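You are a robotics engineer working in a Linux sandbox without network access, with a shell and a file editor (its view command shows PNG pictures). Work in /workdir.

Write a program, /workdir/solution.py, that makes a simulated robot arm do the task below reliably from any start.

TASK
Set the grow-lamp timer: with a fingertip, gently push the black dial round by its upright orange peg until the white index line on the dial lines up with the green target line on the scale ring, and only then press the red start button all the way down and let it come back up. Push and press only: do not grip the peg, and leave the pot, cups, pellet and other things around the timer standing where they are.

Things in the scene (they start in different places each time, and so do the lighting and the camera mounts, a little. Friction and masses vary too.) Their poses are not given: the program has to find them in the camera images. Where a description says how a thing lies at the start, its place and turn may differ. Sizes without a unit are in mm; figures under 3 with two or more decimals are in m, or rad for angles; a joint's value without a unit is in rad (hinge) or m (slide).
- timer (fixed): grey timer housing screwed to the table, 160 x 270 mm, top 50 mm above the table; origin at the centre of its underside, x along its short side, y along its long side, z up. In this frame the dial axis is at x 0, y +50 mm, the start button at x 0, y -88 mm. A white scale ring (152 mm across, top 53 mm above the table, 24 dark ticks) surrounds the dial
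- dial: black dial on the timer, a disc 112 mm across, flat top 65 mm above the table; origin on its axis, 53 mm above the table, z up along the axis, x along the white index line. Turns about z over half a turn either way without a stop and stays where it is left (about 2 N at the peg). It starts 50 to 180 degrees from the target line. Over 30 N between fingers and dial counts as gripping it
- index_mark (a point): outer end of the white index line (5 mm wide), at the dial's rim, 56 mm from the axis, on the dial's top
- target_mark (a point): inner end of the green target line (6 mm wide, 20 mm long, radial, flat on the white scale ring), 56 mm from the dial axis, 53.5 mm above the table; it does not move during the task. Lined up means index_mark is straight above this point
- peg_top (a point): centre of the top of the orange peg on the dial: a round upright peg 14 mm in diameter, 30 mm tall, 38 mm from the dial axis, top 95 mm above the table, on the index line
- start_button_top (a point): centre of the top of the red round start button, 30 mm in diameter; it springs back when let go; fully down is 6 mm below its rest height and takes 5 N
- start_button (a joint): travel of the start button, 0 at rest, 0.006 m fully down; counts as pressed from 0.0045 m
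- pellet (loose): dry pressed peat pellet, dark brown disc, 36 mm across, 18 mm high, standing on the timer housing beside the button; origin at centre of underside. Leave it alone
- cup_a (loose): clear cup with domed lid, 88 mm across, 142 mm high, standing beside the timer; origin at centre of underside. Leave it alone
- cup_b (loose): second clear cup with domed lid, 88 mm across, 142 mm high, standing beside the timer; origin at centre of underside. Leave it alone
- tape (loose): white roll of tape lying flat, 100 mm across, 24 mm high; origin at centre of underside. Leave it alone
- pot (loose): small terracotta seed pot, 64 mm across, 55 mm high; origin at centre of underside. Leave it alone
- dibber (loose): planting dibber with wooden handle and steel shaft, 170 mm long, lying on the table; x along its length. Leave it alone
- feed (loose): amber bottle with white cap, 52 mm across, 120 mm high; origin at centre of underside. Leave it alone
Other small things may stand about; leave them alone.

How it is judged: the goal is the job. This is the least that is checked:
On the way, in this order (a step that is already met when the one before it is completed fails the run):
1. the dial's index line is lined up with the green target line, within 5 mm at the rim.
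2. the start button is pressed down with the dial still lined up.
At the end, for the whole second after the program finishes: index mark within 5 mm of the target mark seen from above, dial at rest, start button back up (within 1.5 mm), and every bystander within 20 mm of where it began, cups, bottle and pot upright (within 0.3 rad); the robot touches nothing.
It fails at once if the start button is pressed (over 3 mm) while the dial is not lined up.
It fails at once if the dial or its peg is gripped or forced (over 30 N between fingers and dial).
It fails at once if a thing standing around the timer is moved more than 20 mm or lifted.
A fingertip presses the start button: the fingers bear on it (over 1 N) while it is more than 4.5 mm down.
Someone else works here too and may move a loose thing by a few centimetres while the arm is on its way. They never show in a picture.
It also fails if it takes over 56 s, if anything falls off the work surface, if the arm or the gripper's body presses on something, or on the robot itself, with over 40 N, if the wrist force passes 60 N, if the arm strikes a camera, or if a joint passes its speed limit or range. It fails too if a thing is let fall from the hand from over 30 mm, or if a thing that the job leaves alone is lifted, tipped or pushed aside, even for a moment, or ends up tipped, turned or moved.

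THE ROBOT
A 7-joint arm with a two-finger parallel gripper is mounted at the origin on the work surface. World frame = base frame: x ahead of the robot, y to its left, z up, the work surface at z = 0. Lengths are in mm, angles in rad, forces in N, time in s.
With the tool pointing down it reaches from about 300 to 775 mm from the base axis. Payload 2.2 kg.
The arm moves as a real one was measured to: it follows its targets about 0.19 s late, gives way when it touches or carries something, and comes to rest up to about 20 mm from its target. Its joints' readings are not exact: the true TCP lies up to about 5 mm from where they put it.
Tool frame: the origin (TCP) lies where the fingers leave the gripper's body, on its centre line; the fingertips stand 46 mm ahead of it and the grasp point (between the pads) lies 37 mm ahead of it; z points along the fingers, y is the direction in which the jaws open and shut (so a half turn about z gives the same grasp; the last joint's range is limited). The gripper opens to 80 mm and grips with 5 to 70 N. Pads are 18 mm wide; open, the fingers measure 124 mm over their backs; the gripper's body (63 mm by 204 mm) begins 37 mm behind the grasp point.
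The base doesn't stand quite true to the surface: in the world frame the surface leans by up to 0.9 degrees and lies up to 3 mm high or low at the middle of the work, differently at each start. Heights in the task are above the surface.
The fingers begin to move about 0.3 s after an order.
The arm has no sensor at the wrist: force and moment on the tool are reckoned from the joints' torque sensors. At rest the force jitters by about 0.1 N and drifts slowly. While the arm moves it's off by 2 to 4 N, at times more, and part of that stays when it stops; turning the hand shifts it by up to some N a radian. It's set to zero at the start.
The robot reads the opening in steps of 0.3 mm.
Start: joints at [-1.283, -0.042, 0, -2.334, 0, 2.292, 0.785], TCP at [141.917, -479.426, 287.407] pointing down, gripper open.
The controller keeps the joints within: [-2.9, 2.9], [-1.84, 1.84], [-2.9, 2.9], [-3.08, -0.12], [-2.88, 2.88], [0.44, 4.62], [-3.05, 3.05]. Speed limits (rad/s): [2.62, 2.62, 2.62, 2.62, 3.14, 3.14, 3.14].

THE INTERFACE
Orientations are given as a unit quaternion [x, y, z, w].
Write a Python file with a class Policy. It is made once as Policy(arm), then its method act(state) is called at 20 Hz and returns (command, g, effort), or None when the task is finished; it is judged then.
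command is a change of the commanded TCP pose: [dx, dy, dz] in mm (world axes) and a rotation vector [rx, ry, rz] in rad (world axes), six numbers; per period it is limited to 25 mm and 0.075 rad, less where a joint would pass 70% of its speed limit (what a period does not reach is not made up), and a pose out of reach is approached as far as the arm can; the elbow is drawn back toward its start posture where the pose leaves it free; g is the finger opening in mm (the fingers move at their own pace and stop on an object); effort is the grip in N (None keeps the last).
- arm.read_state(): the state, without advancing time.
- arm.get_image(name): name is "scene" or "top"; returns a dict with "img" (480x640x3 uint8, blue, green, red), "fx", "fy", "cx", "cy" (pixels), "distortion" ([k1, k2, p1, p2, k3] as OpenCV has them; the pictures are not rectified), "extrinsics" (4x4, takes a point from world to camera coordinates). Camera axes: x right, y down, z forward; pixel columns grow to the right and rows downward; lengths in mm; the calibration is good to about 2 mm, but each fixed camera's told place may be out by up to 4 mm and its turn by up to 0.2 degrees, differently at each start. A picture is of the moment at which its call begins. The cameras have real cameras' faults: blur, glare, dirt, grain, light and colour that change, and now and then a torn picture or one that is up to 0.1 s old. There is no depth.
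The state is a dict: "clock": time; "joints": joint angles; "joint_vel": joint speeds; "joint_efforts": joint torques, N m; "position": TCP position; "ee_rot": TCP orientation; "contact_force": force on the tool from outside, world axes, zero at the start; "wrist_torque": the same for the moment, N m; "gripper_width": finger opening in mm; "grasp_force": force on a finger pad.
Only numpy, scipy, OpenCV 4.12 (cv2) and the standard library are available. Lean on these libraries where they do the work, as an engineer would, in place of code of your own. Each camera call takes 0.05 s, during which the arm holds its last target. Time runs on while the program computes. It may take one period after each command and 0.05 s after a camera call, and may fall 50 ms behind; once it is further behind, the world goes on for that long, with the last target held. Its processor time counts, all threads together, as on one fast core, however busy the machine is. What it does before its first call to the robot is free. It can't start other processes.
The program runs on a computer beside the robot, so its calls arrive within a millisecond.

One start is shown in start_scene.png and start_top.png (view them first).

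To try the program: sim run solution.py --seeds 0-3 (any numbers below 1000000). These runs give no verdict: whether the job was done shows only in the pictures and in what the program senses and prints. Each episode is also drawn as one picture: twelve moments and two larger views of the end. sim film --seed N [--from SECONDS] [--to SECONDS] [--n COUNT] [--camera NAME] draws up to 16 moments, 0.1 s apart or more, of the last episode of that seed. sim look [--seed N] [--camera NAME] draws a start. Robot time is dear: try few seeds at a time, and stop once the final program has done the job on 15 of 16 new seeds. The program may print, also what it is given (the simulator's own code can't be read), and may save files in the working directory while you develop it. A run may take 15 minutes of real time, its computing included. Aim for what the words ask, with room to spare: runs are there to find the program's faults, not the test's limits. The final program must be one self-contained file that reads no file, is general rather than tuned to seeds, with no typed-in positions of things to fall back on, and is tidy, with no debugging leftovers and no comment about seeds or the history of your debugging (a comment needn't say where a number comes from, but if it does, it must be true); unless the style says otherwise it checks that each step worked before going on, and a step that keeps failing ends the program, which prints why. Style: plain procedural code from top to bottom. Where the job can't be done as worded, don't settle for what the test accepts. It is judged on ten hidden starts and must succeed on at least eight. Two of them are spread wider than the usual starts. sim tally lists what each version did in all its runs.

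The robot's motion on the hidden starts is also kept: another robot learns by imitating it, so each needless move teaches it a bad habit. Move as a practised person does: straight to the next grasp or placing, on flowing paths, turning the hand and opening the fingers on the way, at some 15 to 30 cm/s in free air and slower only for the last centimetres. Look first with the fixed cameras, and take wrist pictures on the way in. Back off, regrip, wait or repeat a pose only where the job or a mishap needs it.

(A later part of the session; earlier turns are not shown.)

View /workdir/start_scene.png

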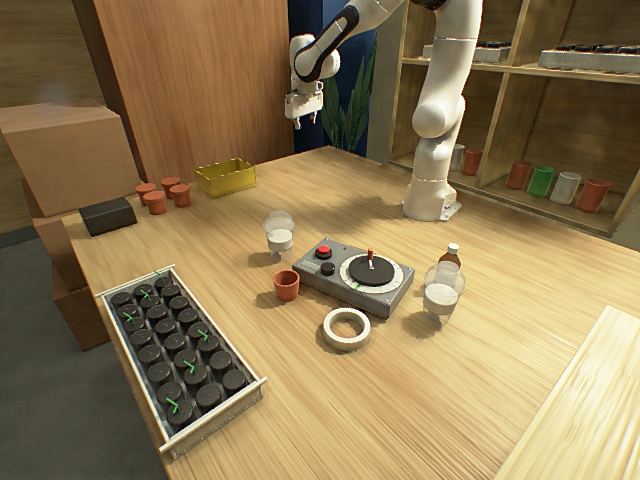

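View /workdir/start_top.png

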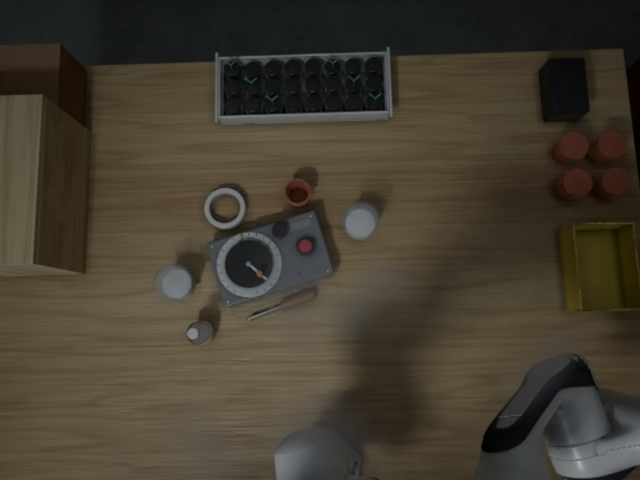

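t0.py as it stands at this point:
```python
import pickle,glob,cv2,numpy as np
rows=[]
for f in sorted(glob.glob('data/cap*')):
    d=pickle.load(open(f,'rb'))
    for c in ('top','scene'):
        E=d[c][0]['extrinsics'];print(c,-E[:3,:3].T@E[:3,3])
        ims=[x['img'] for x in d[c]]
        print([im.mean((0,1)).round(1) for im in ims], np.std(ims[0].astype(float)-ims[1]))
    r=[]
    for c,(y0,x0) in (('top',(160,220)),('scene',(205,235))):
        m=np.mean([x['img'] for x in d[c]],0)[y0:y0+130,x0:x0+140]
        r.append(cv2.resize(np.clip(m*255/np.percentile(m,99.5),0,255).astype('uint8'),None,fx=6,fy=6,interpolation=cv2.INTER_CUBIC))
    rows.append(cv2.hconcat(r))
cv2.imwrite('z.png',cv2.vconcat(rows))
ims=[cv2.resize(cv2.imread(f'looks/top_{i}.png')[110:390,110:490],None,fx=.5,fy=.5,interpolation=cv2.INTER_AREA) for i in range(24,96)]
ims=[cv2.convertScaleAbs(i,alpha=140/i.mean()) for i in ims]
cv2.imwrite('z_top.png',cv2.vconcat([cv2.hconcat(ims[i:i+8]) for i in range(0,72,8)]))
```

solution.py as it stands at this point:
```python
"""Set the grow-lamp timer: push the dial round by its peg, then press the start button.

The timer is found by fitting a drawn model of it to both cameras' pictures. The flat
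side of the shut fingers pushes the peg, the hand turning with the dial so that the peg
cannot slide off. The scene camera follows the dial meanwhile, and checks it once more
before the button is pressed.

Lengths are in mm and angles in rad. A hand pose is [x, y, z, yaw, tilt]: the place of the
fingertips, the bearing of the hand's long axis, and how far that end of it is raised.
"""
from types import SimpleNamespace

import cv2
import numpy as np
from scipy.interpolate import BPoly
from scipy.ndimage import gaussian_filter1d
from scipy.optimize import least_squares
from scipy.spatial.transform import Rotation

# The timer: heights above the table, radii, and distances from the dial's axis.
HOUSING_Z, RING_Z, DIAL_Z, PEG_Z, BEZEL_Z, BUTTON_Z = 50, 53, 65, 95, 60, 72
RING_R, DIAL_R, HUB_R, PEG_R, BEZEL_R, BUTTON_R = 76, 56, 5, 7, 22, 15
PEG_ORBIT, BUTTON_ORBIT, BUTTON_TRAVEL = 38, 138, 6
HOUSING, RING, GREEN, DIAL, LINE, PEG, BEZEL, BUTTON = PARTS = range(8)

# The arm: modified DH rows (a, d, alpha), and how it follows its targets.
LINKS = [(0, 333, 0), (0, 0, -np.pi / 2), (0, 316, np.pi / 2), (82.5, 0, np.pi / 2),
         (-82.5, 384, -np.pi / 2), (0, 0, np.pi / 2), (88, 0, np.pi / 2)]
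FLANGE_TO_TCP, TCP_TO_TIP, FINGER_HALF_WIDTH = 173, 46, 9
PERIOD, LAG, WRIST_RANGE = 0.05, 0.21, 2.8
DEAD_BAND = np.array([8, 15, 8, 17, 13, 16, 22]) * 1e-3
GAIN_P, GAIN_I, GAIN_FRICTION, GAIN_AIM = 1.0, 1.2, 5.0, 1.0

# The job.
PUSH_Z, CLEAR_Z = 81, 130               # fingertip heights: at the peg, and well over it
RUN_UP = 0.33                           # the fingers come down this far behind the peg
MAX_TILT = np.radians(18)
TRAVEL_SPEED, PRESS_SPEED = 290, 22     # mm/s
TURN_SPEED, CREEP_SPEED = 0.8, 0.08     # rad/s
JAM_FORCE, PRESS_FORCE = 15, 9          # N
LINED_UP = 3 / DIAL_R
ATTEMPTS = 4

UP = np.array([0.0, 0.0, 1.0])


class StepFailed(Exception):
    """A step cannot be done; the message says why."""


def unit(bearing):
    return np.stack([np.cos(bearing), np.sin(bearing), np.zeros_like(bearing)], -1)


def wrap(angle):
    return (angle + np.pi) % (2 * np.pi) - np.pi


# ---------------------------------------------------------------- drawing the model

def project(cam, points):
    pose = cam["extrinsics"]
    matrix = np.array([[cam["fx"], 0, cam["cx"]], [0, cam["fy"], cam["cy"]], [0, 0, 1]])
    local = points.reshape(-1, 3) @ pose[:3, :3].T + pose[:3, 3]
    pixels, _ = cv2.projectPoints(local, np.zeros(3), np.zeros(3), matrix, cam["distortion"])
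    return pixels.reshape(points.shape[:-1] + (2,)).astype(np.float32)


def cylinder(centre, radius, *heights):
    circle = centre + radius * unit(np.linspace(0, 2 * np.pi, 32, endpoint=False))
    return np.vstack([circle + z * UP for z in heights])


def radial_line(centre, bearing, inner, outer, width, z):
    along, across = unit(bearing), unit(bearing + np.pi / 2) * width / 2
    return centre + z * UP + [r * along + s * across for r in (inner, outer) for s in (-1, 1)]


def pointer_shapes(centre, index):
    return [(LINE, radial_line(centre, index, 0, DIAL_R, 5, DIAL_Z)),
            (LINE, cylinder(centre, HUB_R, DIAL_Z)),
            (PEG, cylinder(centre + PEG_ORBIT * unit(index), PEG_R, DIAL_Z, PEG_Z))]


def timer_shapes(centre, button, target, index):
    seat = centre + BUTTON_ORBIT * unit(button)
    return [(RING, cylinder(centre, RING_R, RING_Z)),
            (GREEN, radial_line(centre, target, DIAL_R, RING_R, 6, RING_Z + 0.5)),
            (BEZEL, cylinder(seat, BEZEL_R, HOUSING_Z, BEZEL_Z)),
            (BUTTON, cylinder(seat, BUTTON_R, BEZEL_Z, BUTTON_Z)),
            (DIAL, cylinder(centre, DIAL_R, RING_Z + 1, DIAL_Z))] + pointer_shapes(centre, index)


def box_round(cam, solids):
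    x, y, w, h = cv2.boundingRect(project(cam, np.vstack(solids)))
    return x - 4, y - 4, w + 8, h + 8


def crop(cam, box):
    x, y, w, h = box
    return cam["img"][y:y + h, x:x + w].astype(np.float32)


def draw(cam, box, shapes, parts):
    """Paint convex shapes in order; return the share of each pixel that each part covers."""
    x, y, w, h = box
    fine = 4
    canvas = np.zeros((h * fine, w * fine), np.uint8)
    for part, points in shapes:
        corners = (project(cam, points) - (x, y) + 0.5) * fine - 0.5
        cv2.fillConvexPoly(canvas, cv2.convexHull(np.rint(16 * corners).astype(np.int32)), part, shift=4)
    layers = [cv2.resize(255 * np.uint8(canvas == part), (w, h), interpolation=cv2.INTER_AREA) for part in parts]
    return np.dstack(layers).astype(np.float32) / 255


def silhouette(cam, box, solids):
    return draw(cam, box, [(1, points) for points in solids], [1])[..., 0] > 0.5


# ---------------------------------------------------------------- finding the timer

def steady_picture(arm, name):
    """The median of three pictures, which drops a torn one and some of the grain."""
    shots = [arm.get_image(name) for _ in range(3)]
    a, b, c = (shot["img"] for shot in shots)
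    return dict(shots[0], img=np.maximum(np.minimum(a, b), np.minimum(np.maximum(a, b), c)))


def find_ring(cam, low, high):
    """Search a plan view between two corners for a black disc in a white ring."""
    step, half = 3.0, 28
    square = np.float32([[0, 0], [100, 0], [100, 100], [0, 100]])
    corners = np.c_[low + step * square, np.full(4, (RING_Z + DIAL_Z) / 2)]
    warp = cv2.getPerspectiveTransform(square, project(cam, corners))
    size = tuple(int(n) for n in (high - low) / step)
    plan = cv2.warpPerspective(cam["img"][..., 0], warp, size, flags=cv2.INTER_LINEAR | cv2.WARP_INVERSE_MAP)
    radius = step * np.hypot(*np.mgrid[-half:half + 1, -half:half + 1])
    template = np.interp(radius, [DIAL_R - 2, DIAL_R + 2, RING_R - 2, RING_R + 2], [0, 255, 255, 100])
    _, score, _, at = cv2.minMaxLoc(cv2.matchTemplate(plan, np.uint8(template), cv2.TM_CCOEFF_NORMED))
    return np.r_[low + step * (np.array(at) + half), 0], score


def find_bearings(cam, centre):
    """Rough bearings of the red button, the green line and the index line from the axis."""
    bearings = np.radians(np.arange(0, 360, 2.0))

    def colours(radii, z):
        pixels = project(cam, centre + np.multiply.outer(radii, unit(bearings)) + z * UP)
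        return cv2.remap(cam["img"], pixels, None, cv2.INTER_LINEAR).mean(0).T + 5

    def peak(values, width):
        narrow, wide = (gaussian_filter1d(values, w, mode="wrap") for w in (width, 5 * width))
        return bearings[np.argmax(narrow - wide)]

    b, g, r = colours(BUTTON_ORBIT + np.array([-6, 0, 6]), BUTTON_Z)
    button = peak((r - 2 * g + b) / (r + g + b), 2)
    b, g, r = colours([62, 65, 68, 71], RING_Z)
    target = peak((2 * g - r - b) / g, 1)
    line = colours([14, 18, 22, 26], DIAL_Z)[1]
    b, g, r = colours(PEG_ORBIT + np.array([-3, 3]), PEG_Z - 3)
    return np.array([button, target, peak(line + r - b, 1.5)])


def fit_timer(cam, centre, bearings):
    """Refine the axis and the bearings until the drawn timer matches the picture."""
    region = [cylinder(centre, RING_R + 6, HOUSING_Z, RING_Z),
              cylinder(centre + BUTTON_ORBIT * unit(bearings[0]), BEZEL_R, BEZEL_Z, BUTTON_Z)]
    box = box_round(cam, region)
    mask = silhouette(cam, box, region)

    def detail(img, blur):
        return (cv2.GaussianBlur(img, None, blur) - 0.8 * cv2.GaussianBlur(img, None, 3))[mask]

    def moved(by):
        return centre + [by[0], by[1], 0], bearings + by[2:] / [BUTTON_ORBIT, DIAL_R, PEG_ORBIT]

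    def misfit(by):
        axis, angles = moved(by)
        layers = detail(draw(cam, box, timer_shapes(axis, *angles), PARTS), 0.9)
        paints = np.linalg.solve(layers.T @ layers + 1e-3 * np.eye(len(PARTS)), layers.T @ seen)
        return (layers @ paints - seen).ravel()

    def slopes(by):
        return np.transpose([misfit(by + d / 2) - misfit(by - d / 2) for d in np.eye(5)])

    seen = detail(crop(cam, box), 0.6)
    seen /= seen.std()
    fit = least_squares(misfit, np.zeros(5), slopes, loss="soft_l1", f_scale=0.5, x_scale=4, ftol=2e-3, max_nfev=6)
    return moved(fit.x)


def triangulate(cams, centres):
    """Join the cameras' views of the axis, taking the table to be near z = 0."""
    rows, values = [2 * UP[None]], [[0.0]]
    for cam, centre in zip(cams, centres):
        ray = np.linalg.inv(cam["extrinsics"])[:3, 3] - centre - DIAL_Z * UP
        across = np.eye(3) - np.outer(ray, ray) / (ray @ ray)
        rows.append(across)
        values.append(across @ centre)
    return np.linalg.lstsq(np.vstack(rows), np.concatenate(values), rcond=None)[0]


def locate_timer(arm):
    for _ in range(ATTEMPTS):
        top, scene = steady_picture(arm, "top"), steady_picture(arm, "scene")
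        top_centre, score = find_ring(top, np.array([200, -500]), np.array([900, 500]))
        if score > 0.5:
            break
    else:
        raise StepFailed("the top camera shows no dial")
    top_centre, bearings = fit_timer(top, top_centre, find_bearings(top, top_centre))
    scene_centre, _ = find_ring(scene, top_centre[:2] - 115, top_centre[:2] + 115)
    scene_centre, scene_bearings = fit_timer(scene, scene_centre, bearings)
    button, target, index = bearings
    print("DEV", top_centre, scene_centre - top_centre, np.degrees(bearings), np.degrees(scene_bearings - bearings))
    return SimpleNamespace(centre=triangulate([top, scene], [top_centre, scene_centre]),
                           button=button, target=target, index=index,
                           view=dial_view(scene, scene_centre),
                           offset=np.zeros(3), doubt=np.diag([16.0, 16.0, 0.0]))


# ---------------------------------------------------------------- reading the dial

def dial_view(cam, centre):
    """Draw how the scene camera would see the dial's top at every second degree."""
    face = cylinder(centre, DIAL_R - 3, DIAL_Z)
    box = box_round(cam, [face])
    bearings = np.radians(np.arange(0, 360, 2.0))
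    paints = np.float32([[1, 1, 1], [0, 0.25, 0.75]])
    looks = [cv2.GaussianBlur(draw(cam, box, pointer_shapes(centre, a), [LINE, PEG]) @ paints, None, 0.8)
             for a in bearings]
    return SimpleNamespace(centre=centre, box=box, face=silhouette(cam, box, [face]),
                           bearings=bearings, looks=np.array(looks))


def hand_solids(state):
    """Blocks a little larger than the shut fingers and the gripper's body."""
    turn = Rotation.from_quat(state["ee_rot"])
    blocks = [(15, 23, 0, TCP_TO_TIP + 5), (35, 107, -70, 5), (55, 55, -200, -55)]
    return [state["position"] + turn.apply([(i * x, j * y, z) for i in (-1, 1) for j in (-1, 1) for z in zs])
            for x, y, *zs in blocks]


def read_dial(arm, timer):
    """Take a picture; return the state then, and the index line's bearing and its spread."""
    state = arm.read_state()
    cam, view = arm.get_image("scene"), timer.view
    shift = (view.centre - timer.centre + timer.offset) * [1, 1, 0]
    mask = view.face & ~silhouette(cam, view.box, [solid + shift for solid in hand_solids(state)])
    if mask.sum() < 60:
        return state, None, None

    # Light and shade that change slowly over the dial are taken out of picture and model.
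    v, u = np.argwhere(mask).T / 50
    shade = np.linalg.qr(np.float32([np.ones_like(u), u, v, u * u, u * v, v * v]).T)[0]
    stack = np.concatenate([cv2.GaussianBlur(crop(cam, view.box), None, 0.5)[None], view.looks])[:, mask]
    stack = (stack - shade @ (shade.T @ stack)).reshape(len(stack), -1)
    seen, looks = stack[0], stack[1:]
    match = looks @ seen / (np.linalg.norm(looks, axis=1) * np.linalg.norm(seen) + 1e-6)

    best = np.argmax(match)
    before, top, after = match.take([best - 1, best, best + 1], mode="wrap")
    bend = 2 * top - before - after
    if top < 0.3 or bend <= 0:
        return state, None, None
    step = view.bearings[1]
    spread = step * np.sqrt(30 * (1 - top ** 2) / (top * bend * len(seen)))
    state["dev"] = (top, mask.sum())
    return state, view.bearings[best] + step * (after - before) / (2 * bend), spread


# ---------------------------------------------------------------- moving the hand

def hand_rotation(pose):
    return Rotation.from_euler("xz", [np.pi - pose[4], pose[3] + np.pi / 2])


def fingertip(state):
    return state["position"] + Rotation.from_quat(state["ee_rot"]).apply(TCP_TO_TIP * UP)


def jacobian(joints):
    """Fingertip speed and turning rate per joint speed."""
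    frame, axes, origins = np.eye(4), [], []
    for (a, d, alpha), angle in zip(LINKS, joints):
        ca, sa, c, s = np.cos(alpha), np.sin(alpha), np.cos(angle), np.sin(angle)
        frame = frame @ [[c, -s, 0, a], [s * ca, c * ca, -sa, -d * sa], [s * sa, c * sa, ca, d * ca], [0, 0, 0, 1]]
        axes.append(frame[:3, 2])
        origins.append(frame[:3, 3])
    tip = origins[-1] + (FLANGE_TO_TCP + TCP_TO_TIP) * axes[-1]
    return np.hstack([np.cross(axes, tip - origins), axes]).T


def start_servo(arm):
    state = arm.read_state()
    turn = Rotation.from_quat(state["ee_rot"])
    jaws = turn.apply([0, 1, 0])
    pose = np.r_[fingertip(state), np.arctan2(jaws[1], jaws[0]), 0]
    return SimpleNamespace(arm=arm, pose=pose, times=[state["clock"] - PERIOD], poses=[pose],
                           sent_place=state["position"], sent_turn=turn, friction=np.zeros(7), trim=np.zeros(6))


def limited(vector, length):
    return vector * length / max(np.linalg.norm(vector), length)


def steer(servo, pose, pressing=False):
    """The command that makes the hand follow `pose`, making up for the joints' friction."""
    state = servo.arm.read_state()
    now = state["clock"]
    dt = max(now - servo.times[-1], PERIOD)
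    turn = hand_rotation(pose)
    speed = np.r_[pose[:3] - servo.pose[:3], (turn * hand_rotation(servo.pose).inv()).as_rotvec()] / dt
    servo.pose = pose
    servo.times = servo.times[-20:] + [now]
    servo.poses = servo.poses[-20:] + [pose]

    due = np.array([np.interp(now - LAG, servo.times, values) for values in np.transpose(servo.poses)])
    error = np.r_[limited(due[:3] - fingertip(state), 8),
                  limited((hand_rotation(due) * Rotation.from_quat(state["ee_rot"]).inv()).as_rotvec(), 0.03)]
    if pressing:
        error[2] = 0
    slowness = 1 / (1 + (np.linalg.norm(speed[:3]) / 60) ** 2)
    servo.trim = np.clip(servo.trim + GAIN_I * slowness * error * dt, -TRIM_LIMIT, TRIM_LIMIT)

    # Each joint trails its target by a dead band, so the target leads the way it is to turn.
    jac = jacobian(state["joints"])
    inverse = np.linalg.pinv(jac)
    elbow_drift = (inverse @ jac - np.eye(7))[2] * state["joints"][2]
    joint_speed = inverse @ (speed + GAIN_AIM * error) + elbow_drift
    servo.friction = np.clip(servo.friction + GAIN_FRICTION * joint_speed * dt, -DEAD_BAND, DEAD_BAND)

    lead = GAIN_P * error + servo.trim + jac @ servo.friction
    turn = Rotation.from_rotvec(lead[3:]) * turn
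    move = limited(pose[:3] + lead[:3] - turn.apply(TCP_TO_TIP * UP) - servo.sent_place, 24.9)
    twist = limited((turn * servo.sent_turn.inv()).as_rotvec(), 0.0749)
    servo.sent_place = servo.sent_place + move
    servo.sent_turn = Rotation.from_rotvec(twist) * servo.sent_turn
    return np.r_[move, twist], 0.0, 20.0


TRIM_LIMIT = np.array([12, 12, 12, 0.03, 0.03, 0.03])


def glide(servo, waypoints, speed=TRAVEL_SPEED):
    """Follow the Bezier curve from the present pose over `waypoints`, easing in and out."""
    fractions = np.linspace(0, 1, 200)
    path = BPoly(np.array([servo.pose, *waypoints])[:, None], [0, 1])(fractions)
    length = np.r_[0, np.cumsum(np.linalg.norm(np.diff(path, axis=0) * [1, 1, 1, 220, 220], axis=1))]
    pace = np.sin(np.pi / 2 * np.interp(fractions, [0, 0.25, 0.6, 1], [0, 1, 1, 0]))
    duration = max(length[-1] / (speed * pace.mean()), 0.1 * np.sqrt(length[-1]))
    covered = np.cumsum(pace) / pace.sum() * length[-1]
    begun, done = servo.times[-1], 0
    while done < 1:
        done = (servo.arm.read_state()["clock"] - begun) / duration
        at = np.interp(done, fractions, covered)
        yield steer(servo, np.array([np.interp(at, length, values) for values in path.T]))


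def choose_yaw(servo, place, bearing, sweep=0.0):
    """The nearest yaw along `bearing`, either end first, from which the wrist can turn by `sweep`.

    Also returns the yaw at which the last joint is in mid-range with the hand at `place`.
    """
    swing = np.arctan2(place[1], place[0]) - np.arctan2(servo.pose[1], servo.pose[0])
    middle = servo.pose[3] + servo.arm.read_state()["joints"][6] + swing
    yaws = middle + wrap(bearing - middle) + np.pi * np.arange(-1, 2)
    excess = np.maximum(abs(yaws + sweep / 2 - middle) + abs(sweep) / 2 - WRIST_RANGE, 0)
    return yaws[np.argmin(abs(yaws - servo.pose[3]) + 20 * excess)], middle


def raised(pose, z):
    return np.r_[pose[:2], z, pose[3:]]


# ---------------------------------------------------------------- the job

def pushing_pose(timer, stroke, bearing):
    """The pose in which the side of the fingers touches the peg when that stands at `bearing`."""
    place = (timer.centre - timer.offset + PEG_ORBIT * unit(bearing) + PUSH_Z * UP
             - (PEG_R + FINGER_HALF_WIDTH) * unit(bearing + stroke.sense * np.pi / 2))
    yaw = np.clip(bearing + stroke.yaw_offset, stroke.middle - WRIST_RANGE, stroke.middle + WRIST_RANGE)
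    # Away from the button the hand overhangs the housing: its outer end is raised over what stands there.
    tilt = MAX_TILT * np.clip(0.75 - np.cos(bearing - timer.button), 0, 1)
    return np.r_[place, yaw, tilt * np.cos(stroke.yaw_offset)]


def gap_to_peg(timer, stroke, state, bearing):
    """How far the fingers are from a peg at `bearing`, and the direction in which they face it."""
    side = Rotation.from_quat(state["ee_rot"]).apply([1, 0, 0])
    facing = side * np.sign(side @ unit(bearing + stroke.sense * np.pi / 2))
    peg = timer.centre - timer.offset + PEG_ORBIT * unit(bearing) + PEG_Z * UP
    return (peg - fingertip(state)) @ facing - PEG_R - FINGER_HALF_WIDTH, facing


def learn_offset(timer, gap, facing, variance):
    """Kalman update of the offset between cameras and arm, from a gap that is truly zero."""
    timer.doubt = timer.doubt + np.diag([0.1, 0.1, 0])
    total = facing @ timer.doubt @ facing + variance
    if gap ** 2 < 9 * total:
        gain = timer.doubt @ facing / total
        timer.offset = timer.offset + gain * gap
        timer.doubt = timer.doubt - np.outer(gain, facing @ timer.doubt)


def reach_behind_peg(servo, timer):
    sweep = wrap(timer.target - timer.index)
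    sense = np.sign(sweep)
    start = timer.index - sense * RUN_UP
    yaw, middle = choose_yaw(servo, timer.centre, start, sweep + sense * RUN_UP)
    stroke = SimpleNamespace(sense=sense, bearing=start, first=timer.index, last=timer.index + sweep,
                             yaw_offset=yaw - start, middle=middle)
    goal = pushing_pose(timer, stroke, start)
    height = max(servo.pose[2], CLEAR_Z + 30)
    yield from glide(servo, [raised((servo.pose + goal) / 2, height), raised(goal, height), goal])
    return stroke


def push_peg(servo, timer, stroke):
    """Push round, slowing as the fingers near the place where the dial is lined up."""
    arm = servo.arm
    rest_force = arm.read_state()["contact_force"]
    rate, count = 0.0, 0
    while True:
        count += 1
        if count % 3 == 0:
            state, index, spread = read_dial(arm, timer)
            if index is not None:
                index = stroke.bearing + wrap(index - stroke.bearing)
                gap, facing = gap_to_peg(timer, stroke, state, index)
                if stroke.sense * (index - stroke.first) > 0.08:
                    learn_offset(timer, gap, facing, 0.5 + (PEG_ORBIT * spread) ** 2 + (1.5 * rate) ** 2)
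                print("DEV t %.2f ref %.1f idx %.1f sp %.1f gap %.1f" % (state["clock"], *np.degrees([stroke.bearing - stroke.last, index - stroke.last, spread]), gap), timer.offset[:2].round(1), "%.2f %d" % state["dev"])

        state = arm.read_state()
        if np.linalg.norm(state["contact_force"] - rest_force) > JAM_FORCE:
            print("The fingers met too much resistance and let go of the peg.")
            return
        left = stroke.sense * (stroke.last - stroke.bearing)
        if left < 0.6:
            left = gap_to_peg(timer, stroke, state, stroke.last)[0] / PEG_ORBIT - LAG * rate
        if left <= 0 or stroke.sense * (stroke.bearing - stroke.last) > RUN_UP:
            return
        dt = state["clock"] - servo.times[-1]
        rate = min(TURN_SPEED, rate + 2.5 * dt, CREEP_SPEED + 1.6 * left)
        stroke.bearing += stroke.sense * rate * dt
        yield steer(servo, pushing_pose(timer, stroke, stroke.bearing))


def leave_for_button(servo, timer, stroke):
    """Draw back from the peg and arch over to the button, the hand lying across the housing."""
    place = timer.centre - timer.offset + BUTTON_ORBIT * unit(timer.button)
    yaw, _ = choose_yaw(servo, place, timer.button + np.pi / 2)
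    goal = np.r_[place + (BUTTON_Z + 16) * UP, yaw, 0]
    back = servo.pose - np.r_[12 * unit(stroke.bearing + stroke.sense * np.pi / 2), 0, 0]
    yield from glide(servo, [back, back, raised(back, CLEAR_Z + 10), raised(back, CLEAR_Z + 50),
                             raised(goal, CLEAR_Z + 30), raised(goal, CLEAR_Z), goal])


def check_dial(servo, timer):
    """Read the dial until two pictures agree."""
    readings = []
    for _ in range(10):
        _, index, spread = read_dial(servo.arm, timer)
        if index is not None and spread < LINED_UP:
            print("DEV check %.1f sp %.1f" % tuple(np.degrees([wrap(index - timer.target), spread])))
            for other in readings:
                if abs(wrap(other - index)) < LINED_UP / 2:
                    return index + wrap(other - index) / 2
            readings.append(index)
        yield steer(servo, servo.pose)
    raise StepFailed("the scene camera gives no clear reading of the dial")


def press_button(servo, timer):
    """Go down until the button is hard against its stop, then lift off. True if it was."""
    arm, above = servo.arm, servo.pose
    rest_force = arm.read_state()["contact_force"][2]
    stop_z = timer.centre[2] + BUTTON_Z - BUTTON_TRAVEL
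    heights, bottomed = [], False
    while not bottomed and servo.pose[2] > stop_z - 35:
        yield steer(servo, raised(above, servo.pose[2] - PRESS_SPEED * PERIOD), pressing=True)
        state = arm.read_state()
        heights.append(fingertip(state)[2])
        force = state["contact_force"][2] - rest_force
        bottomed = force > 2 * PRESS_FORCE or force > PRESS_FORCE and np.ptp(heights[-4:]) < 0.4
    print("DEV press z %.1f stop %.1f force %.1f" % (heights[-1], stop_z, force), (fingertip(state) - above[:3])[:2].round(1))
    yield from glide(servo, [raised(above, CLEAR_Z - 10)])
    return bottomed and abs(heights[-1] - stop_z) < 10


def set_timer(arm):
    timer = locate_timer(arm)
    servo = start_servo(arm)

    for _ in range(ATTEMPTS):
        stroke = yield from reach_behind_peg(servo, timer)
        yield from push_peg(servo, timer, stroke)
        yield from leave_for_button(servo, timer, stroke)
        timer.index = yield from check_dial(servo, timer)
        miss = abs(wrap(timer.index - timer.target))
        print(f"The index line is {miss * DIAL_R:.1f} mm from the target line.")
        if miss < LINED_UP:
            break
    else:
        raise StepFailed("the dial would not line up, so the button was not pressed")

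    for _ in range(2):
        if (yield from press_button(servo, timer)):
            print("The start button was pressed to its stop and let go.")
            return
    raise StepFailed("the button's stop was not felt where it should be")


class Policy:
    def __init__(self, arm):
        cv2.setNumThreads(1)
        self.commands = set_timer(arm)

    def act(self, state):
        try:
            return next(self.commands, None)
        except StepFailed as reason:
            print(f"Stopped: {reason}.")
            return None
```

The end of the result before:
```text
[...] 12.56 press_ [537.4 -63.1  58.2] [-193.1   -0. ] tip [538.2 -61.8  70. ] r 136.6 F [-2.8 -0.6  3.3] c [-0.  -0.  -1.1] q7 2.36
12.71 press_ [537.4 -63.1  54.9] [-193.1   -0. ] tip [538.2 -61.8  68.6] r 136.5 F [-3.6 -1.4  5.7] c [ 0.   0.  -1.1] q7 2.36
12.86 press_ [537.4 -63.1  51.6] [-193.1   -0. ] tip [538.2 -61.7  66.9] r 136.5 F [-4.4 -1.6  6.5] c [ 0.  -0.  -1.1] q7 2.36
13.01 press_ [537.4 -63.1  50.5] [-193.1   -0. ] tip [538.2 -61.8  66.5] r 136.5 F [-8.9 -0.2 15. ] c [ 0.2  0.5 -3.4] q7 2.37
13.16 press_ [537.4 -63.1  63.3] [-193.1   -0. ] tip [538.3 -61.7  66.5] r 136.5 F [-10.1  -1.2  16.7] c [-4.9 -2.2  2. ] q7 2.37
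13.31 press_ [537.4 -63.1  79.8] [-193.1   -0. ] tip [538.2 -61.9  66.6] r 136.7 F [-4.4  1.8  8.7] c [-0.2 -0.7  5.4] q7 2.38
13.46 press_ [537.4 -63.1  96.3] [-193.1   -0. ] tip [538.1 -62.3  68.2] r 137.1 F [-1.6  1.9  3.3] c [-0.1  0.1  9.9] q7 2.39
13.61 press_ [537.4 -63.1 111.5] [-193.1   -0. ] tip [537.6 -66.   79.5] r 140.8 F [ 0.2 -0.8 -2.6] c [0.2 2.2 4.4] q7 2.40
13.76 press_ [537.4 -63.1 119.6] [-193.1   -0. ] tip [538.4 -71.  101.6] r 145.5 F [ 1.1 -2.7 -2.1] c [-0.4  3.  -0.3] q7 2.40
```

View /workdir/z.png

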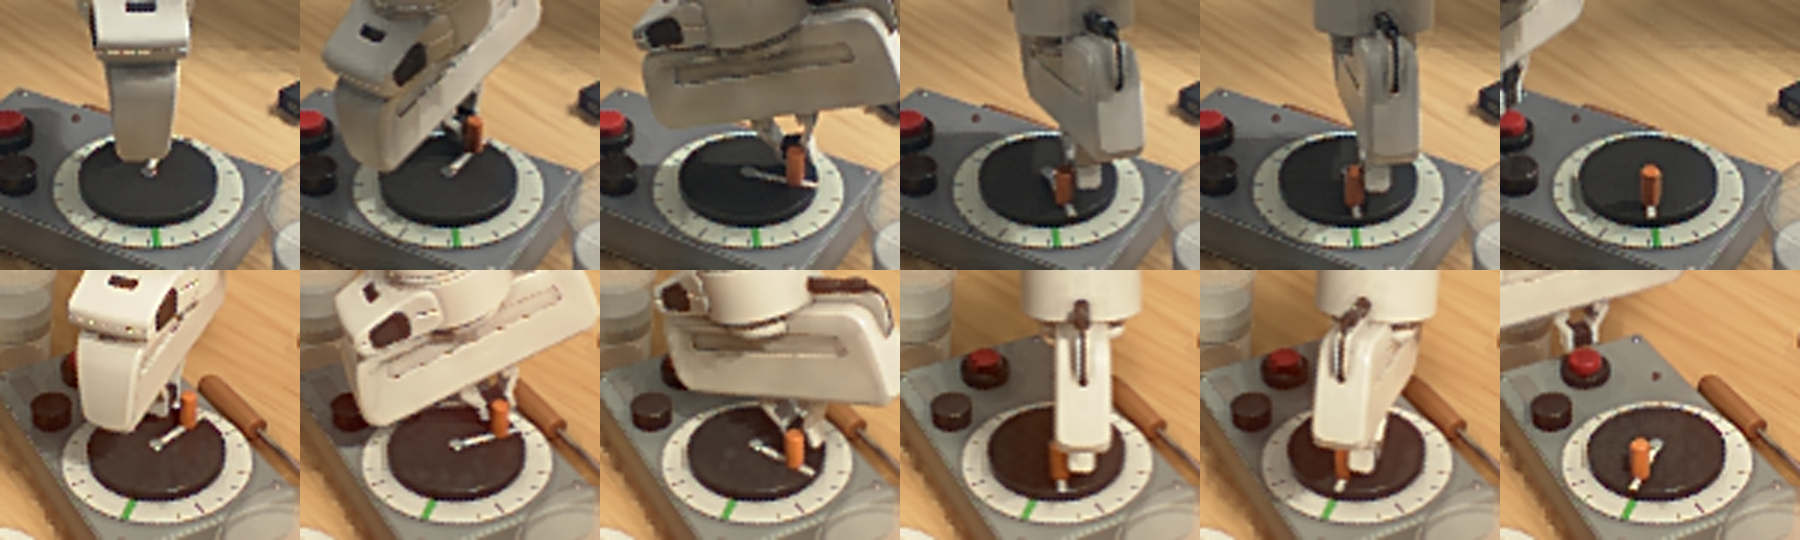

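```bash
cd /workdir; python3 - <<'E'
s=open('solution.py').read()
def rep(a,b):
    global s
    assert s.count(a)==1,a
    s=s.replace(a,b)
rep("""    length = np.r_[0, np.cumsum(np.linalg.norm(np.diff(path, axis=0) * [1, 1, 1, 220, 220], axis=1))]
    pace = np.sin(np.pi / 2 * np.interp(fractions, [0, 0.25, 0.6, 1], [0, 1, 1, 0]))
    duration = max(length[-1] / (speed * pace.mean()), 0.1 * np.sqrt(length[-1]))
    covered = np.cumsum(pace) / pace.sum() * length[-1]
""","""    steps = np.diff(path, axis=0)
    speeds = np.interp(path[1:, 2], [PEG_Z - 5, CLEAR_Z + 10], [near_speed, TRAVEL_SPEED])
    seconds = np.maximum(np.linalg.norm(steps[:, :3], axis=1) / speeds, np.linalg.norm(steps[:, 3:], axis=1) / SWING_SPEED)
    length = np.r_[0, np.cumsum(seconds)]
    ramp = min(0.6, length[-1])
    duration = length[-1] + ramp
    pace = 1 - np.cos(np.pi * np.clip(np.minimum(fractions, 1 - fractions) * duration / ramp, 0, 1))
    covered = np.cumsum(pace) / pace.sum() * length[-1]
""")
rep("speed=TRAVEL_SPEED):","near_speed=NEAR_SPEED):")
rep("TRAVEL_SPEED, PRESS_SPEED = 290, 22     # mm/s\nTURN_SPEED, CREEP_SPEED = 0.8, 0.08     # rad/s\nJAM_FORCE, PRESS_FORCE = 15, 9 ","TRAVEL_SPEED, NEAR_SPEED, PRESS_SPEED = 270, 70, 28     # mm/s\nSWING_SPEED, TURN_SPEED, CREEP_SPEED = 1.25, 0.8, 0.08  # rad/s\nJAM_FORCE, PRESS_FORCE = 12, 9 ")
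rep("RUN_UP = 0.33 ","RUN_UP = 0.42 ")
rep("\n\nTRIM_LIMIT = np.array([12, 12, 12, 0.03, 0.03, 0.03])\n","")
rep("GAIN_P, GAIN_I,","TRIM_LIMIT = np.array([12, 12, 12, 0.03, 0.03, 0.03])\nGAIN_P, GAIN_I,")
rep("place = (timer.centre - timer.offset + PEG_ORBIT","place = (timer.centre - stroke.offset + PEG_ORBIT")
rep("yaw_offset=yaw - start, middle=middle)","yaw_offset=yaw - start, middle=middle, offset=timer.offset)")
rep("""    height = max(servo.pose[2], CLEAR_Z + 30)
    yield from glide(servo, [raised((servo.pose + goal) / 2, height), raised(goal, height), goal])""","""    height = max(servo.pose[2], CLEAR_Z + 50)
    start_over, goal_over = raised(servo.pose, height), raised(goal, height)
    yield from glide(servo, [start_over, start_over, goal_over, goal_over, goal])""")
rep("""        if np.linalg.norm(state["contact_force"] - rest_force) > JAM_FORCE:""","""        dt = state["clock"] - servo.times[-1]
        rest_force = rest_force + (state["contact_force"] - rest_force) * dt / 1.5
        if np.linalg.norm(state["contact_force"] - rest_force) > JAM_FORCE:""")
rep("""        dt = state["clock"] - servo.times[-1]
        rate =""","""        stroke.offset = stroke.offset + limited(timer.offset - stroke.offset, 8 * dt)
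        rate =""")
rep("(BUTTON_Z + 16)","(BUTTON_Z + 18)")
rep("[raised(above, CLEAR_Z - 10)])","[raised(above, CLEAR_Z)], near_speed=2 * NEAR_SPEED)")
open('solution.py','w').write(s)

s=open('fake.py').read()
s=s[:s.index('def ep(')]+'''
zz=np.r_[np.linspace(60,105,6),105+37*np.sin(np.linspace(.1,1.57,8))]; rr=np.r_[np.linspace(38,44,6),44*np.cos(np.linspace(.1,1.57,8))]
CUP=np.vstack([S.cylinder(np.zeros(3),r,z) for r,z in zip(rr,zz)])
def dist(st,P):
    L=Rotation.from_quat(st['ee_rot']).inv().apply(P-st['position'])
    return min(np.linalg.norm(np.maximum(abs(L-c)-h,0),axis=1).min() for c,h in (([0,0,-33],[31.5,102,33]),([0,0,23],[10,20,23])))
def ep(seed):
    rng=np.random.default_rng(seed); a=Arm(rng); yaw=rng.uniform(-.9,.9)
    while True:
        tg=yaw+rng.uniform(-1.1,1.1); ix=yaw+np.pi+rng.uniform(-1.25,1.25)
        if abs(S.wrap(tg-ix))>.87: break
    T=NS(centre=np.array([rng.uniform(430,630),rng.uniform(-160,250),0]),button=yaw-np.pi/2,target=tg,index=ix,offset=np.zeros(3))
    X,Y=S.unit(np.float64(yaw)),S.unit(np.float64(yaw+np.pi/2))
    P=np.vstack([CUP+T.centre+y*Y+x*X for y in (CD,-100-CD) for x in (-50,0,50)])
    sv=S.start_servo(a); D={}; q7=[0]; times=[]; gaps=[]; zlow=[]
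    def run(g,tag,cb=None):
        try:
            while True:
                a.step(next(g)[0]); D[tag]=min(D.get(tag,999),dist(a.read_state(),P)); q7.append(abs(a.q[6])); cb and cb()
        except StopIteration as e: times.append(a.t); return e.value
    tip=lambda:S.fingertip(a.read_state())
    for k in '12':
        st=run(S.reach_behind_peg(sv,T),'r'+k); G=[]
        def cb():
            G.append(S.gap_to_peg(T,st,a.read_state(),st.last)[0]); zlow.append(tip()[2])
            if S.gap_to_peg(T,st,a.read_state(),st.first)[0]<0 or len(G)>25: a.F=-2*S.unit(st.bearing+st.sense*np.pi/2)
        run(S.push_peg(sv,T,st),'p'+k,cb); t2=a.t; G=G[-1:]
        def cb2():
            if len(G)>1 and G[-1]>min(G)+.1: a.F=np.zeros(3)
            if tip()[2]<99 and a.t<t2+1.1: G.append(S.gap_to_peg(T,st,a.read_state(),st.last)[0])
        run(S.leave_for_button(sv,T,st),'l'+k,cb2); gaps.append(min(G)); a.F=np.zeros(3)
        for _ in range(4): a.step(S.steer(sv,sv.pose)[0])
        T.index=tg+rng.choice([-1,1])*rng.uniform(.06,.15)
    return [*D.values(),*gaps,max(q7),min(zlow),max(zlow),*np.diff([0]+times)]
CD=float(sys.argv[1]) if len(sys.argv)>1 else 150
if __name__=='__main__':
    from multiprocessing import Pool
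    np.set_printoptions(precision=1)
    R=np.array(Pool(4).map(ep,range(80)))
    print('clear r1 p1 l1 r2 p2 l2 | gaps | q7 zmin zmax| times')
    for f in (np.min,np.mean,np.max): print(f(R,0))
    print(R[:,6].std(),R[:,7].std())
'''
open('fake.py','w').write(s)
E
OMP_NUM_THREADS=1 python3 fake.py 150;OMP_NUM_THREADS=1 python3 fake.py 125
python3 -c "
import cv2
S=[8,11,20,76,81,95,50,51,52,55,63,98]
ims=[cv2.hconcat([cv2.resize(cv2.imread(f'looks/scene_{i}.png')[180:360,190:450],None,fx=1.5,fy=1.5),cv2.imread(f'looks/top_{i}.png')[90:360,190:400]]) for i in S]
cv2.imwrite('z.png',cv2.vconcat([cv2.hconcat(ims[i:i+3]) for i in range(0,12,3)]))"
```

View /workdir/z.png

```text
clear r1 p1 l1 r2 p2 l2 | gaps | q7 zmin zmax| times
[21.6 13.  17.2 13.  13.3 17.4 -3.9 -2.9  1.2 72.6 81.4  2.9  2.9  1.7  2.1  1.4  1.7]
[53.2 20.6 35.1 34.1 37.1 34.6 -0.7 -0.6  2.4 77.1 84.1  3.8  4.5  2.   2.5  1.9  2. ]
[88.2 32.7 45.7 43.9 75.2 44.9  0.6  0.8  3.4 79.1 88.8  5.2  5.6  3.2  4.1  2.4  3.4]
1.0275273599870465 0.9008254176576603
clear r1 p1 l1 r2 p2 l2 | gaps | q7 zmin zmax| times
[ 6.2  3.   7.   5.5  5.9  5.1 -3.9 -2.9  1.2 72.6 81.4  2.9  2.9  1.7  2.1  1.4  1.7]
[31.3  7.  16.5 16.3 19.  15.5 -0.7 -0.6  2.4 77.1 84.1  3.8  4.5  2.   2.5  1.9  2. ]
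[64.1  9.9 23.8 22.2 51.6 22.6  0.6  0.8  3.4 79.1 88.8  5.2  5.6  3.2  4.1  2.4  3.4]
1.0275273599870465 0.9008254176576603
```

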